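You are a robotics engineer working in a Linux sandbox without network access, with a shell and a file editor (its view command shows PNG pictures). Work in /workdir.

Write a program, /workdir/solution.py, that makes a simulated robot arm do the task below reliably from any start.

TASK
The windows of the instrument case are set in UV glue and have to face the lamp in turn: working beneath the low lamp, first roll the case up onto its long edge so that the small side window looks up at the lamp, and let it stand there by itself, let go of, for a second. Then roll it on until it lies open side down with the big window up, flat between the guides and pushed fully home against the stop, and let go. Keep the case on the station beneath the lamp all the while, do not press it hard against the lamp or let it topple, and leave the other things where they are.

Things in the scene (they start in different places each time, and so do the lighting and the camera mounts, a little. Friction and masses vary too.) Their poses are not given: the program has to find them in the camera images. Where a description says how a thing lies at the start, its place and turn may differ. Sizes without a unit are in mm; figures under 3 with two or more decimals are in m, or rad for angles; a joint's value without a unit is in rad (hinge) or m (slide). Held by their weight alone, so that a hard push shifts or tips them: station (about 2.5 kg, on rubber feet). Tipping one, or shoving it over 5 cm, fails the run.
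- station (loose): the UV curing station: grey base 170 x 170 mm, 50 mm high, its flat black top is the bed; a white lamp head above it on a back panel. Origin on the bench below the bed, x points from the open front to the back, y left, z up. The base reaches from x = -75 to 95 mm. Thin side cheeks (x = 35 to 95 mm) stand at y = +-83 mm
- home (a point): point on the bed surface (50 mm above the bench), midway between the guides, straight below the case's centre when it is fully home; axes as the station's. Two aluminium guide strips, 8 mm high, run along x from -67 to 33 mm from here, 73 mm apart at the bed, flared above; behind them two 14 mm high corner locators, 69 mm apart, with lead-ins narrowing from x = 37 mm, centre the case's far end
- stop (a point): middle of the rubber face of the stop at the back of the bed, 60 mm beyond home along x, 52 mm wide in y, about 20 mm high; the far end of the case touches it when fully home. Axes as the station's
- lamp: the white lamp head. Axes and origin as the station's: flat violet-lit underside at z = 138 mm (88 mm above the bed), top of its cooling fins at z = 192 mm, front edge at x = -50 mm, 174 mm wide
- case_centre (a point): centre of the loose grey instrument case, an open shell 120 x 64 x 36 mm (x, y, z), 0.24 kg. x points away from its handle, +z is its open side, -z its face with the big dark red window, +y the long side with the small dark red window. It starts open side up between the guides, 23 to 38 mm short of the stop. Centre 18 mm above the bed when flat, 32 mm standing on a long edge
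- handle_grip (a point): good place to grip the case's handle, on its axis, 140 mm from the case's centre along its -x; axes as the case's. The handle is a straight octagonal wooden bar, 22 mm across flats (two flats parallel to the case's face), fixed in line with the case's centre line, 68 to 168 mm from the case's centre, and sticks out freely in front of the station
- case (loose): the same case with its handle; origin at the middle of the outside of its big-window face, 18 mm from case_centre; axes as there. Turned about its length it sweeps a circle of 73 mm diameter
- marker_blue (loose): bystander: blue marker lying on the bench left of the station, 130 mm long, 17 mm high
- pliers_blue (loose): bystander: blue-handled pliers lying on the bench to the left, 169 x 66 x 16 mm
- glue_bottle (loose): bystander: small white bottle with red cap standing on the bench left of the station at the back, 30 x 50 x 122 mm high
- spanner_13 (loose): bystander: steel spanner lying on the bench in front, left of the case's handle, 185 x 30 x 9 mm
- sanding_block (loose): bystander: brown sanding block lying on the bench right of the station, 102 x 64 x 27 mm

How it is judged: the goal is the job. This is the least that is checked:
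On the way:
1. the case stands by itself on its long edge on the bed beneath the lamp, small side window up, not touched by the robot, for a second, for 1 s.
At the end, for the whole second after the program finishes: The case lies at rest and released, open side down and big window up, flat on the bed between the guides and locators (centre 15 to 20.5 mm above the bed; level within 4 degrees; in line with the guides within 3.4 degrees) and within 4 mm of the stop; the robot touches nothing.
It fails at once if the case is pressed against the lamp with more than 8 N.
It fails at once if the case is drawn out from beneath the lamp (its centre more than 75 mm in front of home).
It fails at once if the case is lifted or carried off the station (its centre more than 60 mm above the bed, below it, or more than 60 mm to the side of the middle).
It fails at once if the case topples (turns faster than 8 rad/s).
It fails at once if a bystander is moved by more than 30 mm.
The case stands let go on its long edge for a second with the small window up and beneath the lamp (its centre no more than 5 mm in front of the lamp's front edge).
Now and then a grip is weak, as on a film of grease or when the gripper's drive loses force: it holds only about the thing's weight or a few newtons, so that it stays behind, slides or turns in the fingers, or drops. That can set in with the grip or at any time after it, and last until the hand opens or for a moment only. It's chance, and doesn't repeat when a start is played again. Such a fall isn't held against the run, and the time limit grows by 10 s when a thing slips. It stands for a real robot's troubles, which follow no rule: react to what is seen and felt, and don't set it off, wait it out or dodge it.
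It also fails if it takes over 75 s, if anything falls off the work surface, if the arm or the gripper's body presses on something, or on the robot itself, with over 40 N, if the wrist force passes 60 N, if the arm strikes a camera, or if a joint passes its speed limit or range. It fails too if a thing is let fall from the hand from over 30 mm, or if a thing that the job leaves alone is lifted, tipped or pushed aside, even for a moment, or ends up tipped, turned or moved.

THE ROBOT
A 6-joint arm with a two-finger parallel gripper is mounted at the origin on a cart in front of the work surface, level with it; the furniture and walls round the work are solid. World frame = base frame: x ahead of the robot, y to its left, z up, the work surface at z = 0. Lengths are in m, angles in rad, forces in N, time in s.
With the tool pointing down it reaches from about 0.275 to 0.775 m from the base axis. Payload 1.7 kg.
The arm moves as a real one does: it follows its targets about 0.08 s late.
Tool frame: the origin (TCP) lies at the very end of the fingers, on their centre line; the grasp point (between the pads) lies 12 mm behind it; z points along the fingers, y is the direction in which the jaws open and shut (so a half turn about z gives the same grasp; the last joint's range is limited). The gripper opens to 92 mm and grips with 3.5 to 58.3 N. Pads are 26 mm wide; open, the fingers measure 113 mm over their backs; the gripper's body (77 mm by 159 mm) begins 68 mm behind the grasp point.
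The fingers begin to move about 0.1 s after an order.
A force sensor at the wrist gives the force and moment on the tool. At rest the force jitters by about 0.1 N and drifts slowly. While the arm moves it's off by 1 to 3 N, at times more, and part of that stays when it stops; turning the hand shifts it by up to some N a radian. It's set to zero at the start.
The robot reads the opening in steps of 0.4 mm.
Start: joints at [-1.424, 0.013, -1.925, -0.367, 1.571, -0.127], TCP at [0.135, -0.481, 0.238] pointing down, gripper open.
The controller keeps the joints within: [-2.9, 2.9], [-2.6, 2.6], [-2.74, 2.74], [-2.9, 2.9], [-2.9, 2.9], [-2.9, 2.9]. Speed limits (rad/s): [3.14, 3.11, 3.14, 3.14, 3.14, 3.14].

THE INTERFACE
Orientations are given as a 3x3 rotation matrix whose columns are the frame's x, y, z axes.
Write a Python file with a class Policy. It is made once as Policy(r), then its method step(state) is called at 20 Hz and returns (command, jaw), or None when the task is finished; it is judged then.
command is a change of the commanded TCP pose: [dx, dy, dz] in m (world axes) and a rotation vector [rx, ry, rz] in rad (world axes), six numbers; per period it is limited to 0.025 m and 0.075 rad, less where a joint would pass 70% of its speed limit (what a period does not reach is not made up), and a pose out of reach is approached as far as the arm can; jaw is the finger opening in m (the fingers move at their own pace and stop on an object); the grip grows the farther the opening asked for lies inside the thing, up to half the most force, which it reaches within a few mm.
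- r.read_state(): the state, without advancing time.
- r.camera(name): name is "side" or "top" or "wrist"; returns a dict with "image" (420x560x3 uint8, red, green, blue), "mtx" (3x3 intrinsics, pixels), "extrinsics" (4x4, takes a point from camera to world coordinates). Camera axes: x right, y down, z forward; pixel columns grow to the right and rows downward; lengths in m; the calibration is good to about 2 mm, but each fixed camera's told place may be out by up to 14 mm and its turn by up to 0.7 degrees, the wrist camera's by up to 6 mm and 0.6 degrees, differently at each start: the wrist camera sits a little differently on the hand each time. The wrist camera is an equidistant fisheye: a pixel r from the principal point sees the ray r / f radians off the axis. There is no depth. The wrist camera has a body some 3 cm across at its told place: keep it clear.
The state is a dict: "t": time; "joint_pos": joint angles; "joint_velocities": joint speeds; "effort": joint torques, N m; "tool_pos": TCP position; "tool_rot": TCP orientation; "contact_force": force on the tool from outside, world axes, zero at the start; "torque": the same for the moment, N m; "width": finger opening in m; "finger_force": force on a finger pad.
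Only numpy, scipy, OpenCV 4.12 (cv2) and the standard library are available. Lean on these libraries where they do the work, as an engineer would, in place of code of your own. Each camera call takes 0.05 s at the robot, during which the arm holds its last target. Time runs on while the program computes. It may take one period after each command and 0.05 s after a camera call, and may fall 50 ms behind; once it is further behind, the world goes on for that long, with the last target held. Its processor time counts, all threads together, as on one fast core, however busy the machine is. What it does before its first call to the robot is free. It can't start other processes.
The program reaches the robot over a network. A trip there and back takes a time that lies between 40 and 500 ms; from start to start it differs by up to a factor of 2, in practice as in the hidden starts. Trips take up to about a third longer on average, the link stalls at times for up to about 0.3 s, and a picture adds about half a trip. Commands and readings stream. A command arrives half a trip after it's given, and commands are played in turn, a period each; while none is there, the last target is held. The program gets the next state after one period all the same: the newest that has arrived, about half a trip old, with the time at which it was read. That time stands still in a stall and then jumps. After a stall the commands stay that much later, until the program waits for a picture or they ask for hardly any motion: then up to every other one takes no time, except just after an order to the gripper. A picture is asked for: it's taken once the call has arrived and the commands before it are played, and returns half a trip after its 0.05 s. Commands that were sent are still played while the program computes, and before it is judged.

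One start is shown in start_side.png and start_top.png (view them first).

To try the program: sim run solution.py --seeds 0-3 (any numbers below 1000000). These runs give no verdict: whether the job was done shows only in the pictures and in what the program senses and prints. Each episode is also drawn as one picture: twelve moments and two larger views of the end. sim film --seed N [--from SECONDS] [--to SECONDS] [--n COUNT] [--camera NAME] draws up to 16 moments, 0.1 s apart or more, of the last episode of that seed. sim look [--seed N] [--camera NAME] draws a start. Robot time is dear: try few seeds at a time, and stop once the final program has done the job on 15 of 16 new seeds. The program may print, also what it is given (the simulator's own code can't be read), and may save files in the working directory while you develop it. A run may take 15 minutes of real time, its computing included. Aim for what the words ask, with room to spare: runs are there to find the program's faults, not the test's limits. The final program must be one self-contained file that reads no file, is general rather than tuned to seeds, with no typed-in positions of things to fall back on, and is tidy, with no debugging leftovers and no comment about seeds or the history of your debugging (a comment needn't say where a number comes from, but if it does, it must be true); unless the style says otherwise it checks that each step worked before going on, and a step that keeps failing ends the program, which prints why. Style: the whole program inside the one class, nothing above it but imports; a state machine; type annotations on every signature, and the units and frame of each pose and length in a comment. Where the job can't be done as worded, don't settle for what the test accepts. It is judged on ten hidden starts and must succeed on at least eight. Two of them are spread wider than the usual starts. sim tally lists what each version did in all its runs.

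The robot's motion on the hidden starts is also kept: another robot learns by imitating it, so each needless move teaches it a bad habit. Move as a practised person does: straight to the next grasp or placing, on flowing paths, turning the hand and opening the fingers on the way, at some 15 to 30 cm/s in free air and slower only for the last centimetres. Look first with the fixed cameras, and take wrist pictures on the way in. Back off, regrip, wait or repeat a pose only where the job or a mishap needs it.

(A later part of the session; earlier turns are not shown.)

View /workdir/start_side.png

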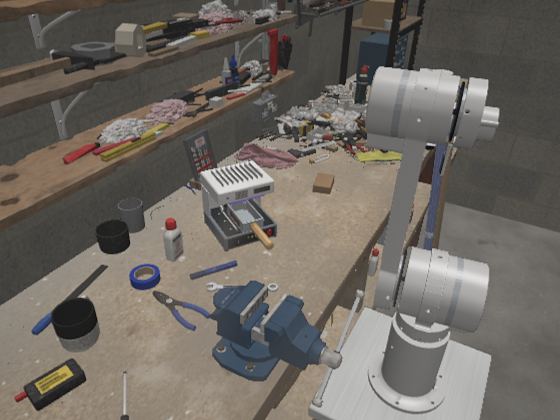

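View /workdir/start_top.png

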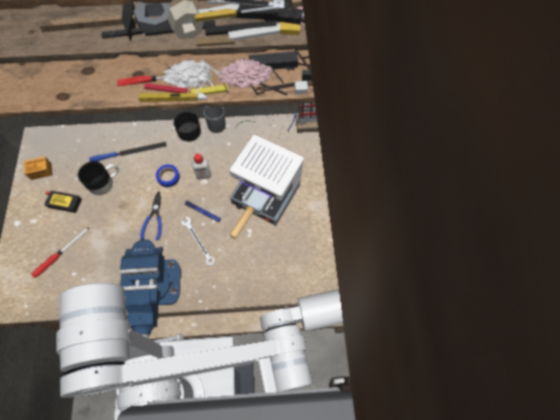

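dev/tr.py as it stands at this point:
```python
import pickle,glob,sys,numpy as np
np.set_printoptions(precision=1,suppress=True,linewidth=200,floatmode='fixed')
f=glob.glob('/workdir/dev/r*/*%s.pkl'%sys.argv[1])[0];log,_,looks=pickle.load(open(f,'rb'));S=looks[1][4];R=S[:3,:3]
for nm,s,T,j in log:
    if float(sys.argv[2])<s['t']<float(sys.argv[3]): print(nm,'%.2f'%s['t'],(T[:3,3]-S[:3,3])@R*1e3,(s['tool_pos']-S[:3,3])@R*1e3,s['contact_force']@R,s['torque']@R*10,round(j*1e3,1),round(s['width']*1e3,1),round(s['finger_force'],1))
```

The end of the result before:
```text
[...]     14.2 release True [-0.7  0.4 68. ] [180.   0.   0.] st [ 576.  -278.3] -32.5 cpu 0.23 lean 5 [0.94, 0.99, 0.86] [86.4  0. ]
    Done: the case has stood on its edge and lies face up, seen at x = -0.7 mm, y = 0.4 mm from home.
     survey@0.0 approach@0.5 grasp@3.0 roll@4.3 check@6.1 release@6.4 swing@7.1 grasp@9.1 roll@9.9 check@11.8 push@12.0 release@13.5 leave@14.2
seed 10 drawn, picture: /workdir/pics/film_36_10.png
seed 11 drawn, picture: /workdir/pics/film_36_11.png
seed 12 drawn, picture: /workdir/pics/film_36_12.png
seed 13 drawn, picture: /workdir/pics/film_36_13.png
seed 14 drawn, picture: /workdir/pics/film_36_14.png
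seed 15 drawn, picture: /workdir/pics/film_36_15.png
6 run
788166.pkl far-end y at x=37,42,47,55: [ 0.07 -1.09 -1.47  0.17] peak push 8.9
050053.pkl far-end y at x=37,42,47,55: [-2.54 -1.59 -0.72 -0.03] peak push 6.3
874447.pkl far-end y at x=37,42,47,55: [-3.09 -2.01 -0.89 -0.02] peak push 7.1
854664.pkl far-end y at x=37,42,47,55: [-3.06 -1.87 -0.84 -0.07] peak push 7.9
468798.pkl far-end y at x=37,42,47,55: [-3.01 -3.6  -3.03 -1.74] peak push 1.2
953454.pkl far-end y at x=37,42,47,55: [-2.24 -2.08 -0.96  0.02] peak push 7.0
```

```bash
cd /workdir; python3 dev/tr.py 468798 8.7 9.9; python3 dev/tr.py 468798 10.9 13.2; python3 dev/tr.py 874447 10.9 12.2
```

```text
grasp 8.90 [-146.5  -10.7   72.1] [-146.5  -10.3   72.4] [-0.1 -0.1  0.1] [4.7 0.4 0.0] 52.0 52.0 0.0
grasp 8.95 [-146.5  -10.7   72.1] [-146.5  -10.4   72.5] [-0.2  0.3 -0.0] [4.8 0.5 0.0] 10.0 52.0 0.0
grasp 9.00 [-146.5  -10.7   72.1] [-145.8  -10.5   73.2] [ 0.4 -0.1 -0.2] [ 4.8  0.5 -0.0] 10.0 52.0 0.0
grasp 9.05 [-146.5  -10.7   72.1] [-145.2  -10.7   73.8] [-0.3  0.2  0.2] [4.5 0.3 0.1] 10.0 52.0 0.0
grasp 9.10 [-146.5  -10.7   72.1] [-145.6  -10.9   73.4] [-0.3  0.0 -0.5] [ 4.8  0.5 -0.0] 10.0 51.6 0.0
grasp 9.15 [-146.5  -10.7   72.1] [-146.2  -11.1   72.9] [-0.1  0.1 -0.5] [ 4.7  0.6 -0.1] 10.0 44.7 0.0
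grasp 9.20 [-146.5  -10.7   72.1] [-146.3  -11.1   72.7] [ 0.1  0.2 -0.1] [ 4.8  0.6 -0.0] 10.0 33.5 0.0
roll 9.25 [-146.2  -10.6   72.5] [-146.2  -11.0   72.8] [ 1.1 -1.5  1.2] [ 2.2 -0.4  1.3] 10.0 21.9 30.6
roll 9.30 [-146.2  -10.6   73.0] [-146.2  -11.0   72.8] [ 0.3 -0.0 -0.8] [5.8 0.3 0.1] 10.0 21.9 29.1
roll 9.35 [-146.2  -10.5   73.8] [-146.2  -11.0   72.8] [ 0.5 -0.0 -0.9] [5.7 0.1 0.3] 10.0 21.9 29.1
roll 9.40 [-146.3  -10.4   74.8] [-146.2  -10.9   72.8] [ 0.6 -0.3 -0.9] [ 5.5 -0.3  0.3] 10.0 21.9 29.1
roll 9.45 [-146.4  -10.2   75.9] [-146.2  -11.0   72.7] [ 0.6 -0.3 -0.7] [ 5.1 -0.4 -0.1] 10.0 21.9 29.1
roll 9.50 [-146.6  -10.0   77.0] [-146.4  -10.8   72.7] [ 1.0 -1.3 -0.0] [ 2.5 -3.0 -1.0] 10.0 21.9 29.2
roll 9.55 [-146.8   -9.7   78.0] [-146.8   -9.6   72.9] [ 0.3 -1.4  0.5] [ 0.2 -3.1 -3.4] 10.0 21.9 29.2
roll 9.60 [-147.1   -9.3   78.8] [-147.0   -8.4   73.7] [-0.7 -0.4 -0.7] [ 3.2 -0.8 -1.5] 10.0 21.9 29.2
roll 9.65 [-147.4   -8.8   79.3] [-147.5   -7.7   74.8] [ 0.7  0.4 -1.8] [ 5.9  2.1 -0.2] 10.0 21.9 29.2
roll 9.70 [-147.7   -8.3   79.5] [-148.1   -7.2   75.7] [ 0.4  0.7 -2.3] [7.1 3.5 0.1] 10.0 21.9 29.2
roll 9.75 [-148.0   -7.6   79.6] [-148.6   -6.8   76.5] [-0.2  0.3 -2.6] [6.7 3.5 0.0] 10.0 21.9 29.2
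roll 9.80 [-148.4   -7.0   79.7] [-149.0   -6.3   77.1] [ 0.1  0.3 -2.4] [6.3 3.4 0.0] 10.0 21.9 29.2
roll 9.85 [-148.8   -6.2   79.7] [-149.3   -5.7   77.5] [ 0.6  0.5 -3.4] [5.9 3.3 0.0] 10.0 21.9 29.2
roll 10.95 [-157.4    9.6   58.8] [-156.8   10.1   65.4] [ 0.7  0.3 -0.6] [-6.3  0.4 -2.0] 10.0 21.9 29.1
roll 11.00 [-157.5    9.7   58.0] [-157.7   10.6   63.2] [ 1.0  1.3 -0.9] [-5.8  0.0 -1.6] 10.0 21.9 29.1
roll 11.05 [-157.5    9.8   57.7] [-158.4   11.0   61.3] [ 1.1  1.1 -0.0] [-5.0 -0.6 -1.0] 10.0 21.9 29.1
check 11.10 [-157.5    9.8   57.7] [-158.8   11.2   59.9] [ 1.2  0.2 -0.0] [-4.4 -0.7 -0.4] 10.0 21.9 29.1
check 11.15 [-157.5    9.8   57.7] [-158.8   11.3   58.8] [-0.6  0.3  0.2] [-4.1  0.1  2.1] 10.0 21.9 29.1
push 11.20 [-156.9    9.8   57.7] [-158.8   11.3   58.3] [-1.6  0.9 -0.3] [-3.2  0.4  3.7] 10.0 21.9 29.1
push 11.45 [-156.1   10.0   57.7] [-157.6   10.5   58.8] [-1.2  1.2 -0.1] [-3.4  0.6  3.3] 10.0 21.9 29.2
push 11.50 [-155.0   10.1   57.6] [-157.4   10.3   58.9] [-1.4  1.0 -0.1] [-3.5  0.6  3.3] 10.0 21.9 29.1
push 11.55 [-153.7   10.3   57.6] [-157.1   10.1   58.8] [-1.5  0.7  0.0] [-3.6  0.9  3.1] 10.0 21.9 29.1
push 11.60 [-152.3   10.5   57.5] [-156.5   10.1   58.4] [-1.6  1.8  0.3] [-2.6  0.3  4.2] 10.0 21.9 29.1
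push 11.65 [-150.7   10.6   57.5] [-155.4    9.8   58.3] [-1.6  2.0  0.7] [-2.5  0.2  4.2] 10.0 21.9 29.1
push 11.70 [-149.0   10.7   57.5] [-153.9    9.5   58.2] [-1.3  1.6  0.5] [-2.6  0.3  3.9] 10.0 21.9 29.1
push 11.75 [-147.2   10.7   57.5] [-152.3    9.2   58.1] [-2.0  0.9  2.4] [-0.2  1.2  5.0] 10.0 21.9 29.2
push 11.80 [-145.4   10.7   57.5] [-150.6    8.9   58.0] [-2.5  1.8  2.9] [1.3 1.5 5.5] 10.0 21.9 29.2
push 11.85 [-143.5   10.7   57.5] [-148.8    8.8   57.9] [-2.8  2.6  2.2] [1.9 1.6 6.0] 10.0 21.9 29.2
push 11.90 [-141.7   10.7   57.5] [-146.9    8.9   58.0] [-1.6  1.1 -0.5] [-4.1  1.3  2.8] 10.0 21.9 29.1
push 11.95 [-139.9   10.7   57.5] [-144.7    8.9   58.4] [-1.2  0.5 -0.6] [-5.5  1.8  1.2] 10.0 21.9 29.1
push 12.00 [-138.1   10.7   57.5] [-142.9    9.0   58.4] [-1.2 -0.1 -0.0] [-5.4  1.9  1.2] 10.0 21.9 29.1
push 12.05 [-136.5   10.7   57.5] [-141.2    9.3   58.3] [-1.2  0.2 -0.6] [-5.6  1.9  1.1] 10.0 21.9 29.1
push 12.10 [-135.1   10.7   57.5] [-139.5    9.5   58.3] [-1.3 -0.2 -0.7] [-5.7  2.0  1.0] 21.9 21.9 29.1
push 12.15 [-133.7   10.7   57.5] [-137.8    9.7   58.2] [-1.2  0.0 -0.6] [-5.7  1.9  1.0] 21.9 21.9 29.1
push 12.20 [-132.6   10.7   57.5] [-136.3    9.9   58.2] [-0.8  0.3 -0.9] [-5.6  1.9  1.0] 21.9 21.9 29.1
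push 12.25 [-131.8   10.6   57.5] [-134.9   10.1   58.1] [-1.8  0.7 -0.7] [-5.7  1.9  1.0] 21.9 21.9 29.1
push 12.30 [-131.2   10.6   57.5] [-133.6   10.1   58.1] [-0.7  0.6 -0.4] [-5.5  1.8  1.1] 21.9 21.9 12.2
push 12.35 [-130.7   10.6   57.5] [-132.5   10.2   58.1] [-1.4  0.4 -0.5] [-5.4  1.7  1.2] 21.9 21.9 3.8
push 12.40 [-130.3   10.6   57.5] [-131.6   10.3   58.1] [-1.5  0.1 -0.8] [-5.4  1.7  1.2] 21.9 21.9 3.6
push 12.45 [-129.9   10.6   57.5] [-130.9   10.4   58.1] [-1.0  0.2 -0.5] [-5.3  1.6  1.3] 21.9 21.9 3.6
push 12.50 [-129.5   10.6   57.5] [-130.6   10.4   58.1] [-0.9  0.0 -0.6] [-5.3  1.7  1.3] 21.9 21.9 3.6
push 12.55 [-129.1   10.6   57.5] [-130.3   10.4   58.0] [-0.9  0.3 -0.8] [-5.1  1.7  1.4] 21.9 21.9 3.6
push 12.60 [-128.7   10.6   57.5] [-129.9   10.4   58.0] [-1.3  0.3 -0.3] [-5.1  1.7  1.5] 21.9 21.9 3.6
push 12.65 [-128.7   10.6   57.5] [-129.5   10.4   58.1] [-1.2  0.0 -0.2] [-5.1  1.7  1.6] 21.9 21.9 3.6
push 12.70 [-128.7   10.6   57.5] [-129.1   10.4   58.1] [-1.0  0.4 -0.2] [-5.2  1.7  1.4] 21.9 21.9 3.6
push 12.75 [-128.7   10.6   57.5] [-128.7   10.4   58.1] [-0.9  0.6 -0.5] [-5.1  1.6  1.5] 21.9 21.9 3.6
release 12.80 [-128.7   10.6   57.5] [-128.5   10.4   58.1] [-1.2  0.5 -0.4] [-5.2  1.6  1.5] 21.9 21.9 3.6
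release 12.85 [-128.7   10.6   57.5] [-128.5   10.4   58.1] [-1.2  0.4 -0.3] [-5.1  1.4  1.4] 22.5 21.9 3.6
release 12.90 [-128.7   10.6   57.5] [-128.5   10.4   58.1] [-1.2  0.3 -0.3] [-5.1  1.4  1.4] 23.5 21.9 3.6
release 12.95 [-128.7   10.6   57.5] [-128.5   10.4   58.1] [-1.3  0.3 -0.3] [-5.1  1.4  1.4] 24.5 21.9 3.6
release 13.00 [-128.7   10.6   57.5] [-128.5   10.4   58.0] [-0.4  0.4 -0.7] [-5.7  0.9  0.2] 52.0 21.9 0.3
release 13.05 [-128.7   10.6   57.5] [-128.5   10.4   58.1] [-0.2  0.3 -0.1] [-4.7  0.7  0.0] 52.0 22.3 0.0
release 13.10 [-128.7   10.6   57.5] [-128.5   10.4   58.1] [-0.3  0.4  0.1] [-4.6  0.6 -0.1] 52.0 23.5 0.0
release 13.15 [-128.7   10.6   57.5] [-128.5   10.4   58.1] [-0.2  0.5  0.0] [-4.6  0.6 -0.1] 52.0 24.3 0.0
check 10.95 [-157.4    9.5   57.9] [-158.3   10.5   59.1] [-0.6  0.7 -2.6] [-6.2  2.8  1.3] 10.0 21.9 29.1
push 11.00 [-156.8    9.6   57.9] [-158.1   10.5   58.6] [-1.1  0.6 -1.8] [-5.4  2.4  1.8] 10.0 21.9 29.1
push 11.25 [-156.0    9.6   57.8] [-157.5   10.1   58.8] [-0.2  0.3 -1.8] [-6.1  2.8  1.1] 10.0 21.9 29.1
push 11.30 [-155.0    9.8   57.8] [-157.4    9.9   58.8] [-0.3  0.1 -1.8] [-6.1  2.8  1.2] 10.0 21.9 29.1
push 11.35 [-153.7    9.9   57.8] [-157.1    9.7   58.7] [-0.5  0.2 -1.3] [-6.0  2.8  1.4] 10.0 21.9 29.1
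push 11.40 [-152.2   10.0   57.8] [-156.5    9.4   58.6] [-0.7  0.5 -1.6] [-5.9  2.8  1.4] 10.0 21.9 29.1
push 11.45 [-150.6   10.1   57.8] [-155.5    8.8   58.5] [-0.4  0.4 -2.2] [-6.1  2.9  1.3] 10.0 21.9 29.1
push 11.50 [-148.9   10.1   57.8] [-154.3    8.1   58.5] [-0.4 -0.0 -1.6] [-6.1  2.8  1.4] 10.0 21.9 29.1
push 11.55 [-147.1   10.1   57.8] [-152.9    7.6   58.4] [-1.0  0.5 -1.7] [-6.4  2.9  1.0] 10.0 21.9 29.2
push 11.60 [-145.3   10.1   57.8] [-151.3    7.6   58.4] [-0.1 -0.3 -1.4] [-6.5  2.9  0.9] 10.0 21.9 29.2
push 11.65 [-143.4   10.1   57.8] [-149.5    7.9   58.4] [-0.5 -0.1 -2.0] [-6.5  2.9  0.6] 10.0 21.9 29.2
push 11.70 [-141.5   10.1   57.8] [-147.7    8.3   58.3] [-0.7 -0.6 -1.8] [-6.5  2.8  0.7] 10.0 21.9 29.2
push 11.75 [-139.7   10.1   57.8] [-145.8    8.6   58.3] [-1.0 -0.2 -1.7] [-6.3  2.8  0.8] 10.0 21.9 29.2
push 11.80 [-138.0   10.1   57.8] [-143.9    8.9   58.3] [-0.5  0.1 -1.6] [-6.1  2.6  0.8] 10.0 21.9 29.2
push 11.85 [-136.3   10.1   57.8] [-142.0    9.2   58.3] [-0.9 -0.5 -1.6] [-6.1  2.6  1.0] 10.0 21.9 29.1
push 11.90 [-134.9   10.1   57.8] [-140.2    9.4   58.3] [-0.8 -0.4 -1.5] [-6.0  2.6  0.9] 21.9 21.9 29.1
push 11.95 [-133.5   10.1   57.8] [-138.4    9.5   58.3] [-0.2 -0.2 -1.2] [-6.0  2.5  1.0] 21.9 21.9 29.1
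push 12.00 [-132.4   10.1   57.8] [-136.7    9.6   58.3] [-0.3 -0.3 -1.8] [-5.9  2.6  1.1] 21.9 21.9 29.1
push 12.05 [-131.5   10.1   57.8] [-135.2    9.7   58.3] [-0.6  0.1 -1.9] [-5.8  2.4  1.0] 21.9 21.9 29.1
push 12.10 [-130.9   10.1   57.8] [-133.8    9.8   58.3] [-0.4  0.0 -1.4] [-5.8  2.4  1.3] 21.9 21.9 18.0
push 12.15 [-130.5   10.1   57.8] [-132.6    9.8   58.3] [ 0.0  0.1 -1.0] [-5.7  2.4  1.2] 21.9 21.9 4.1
```

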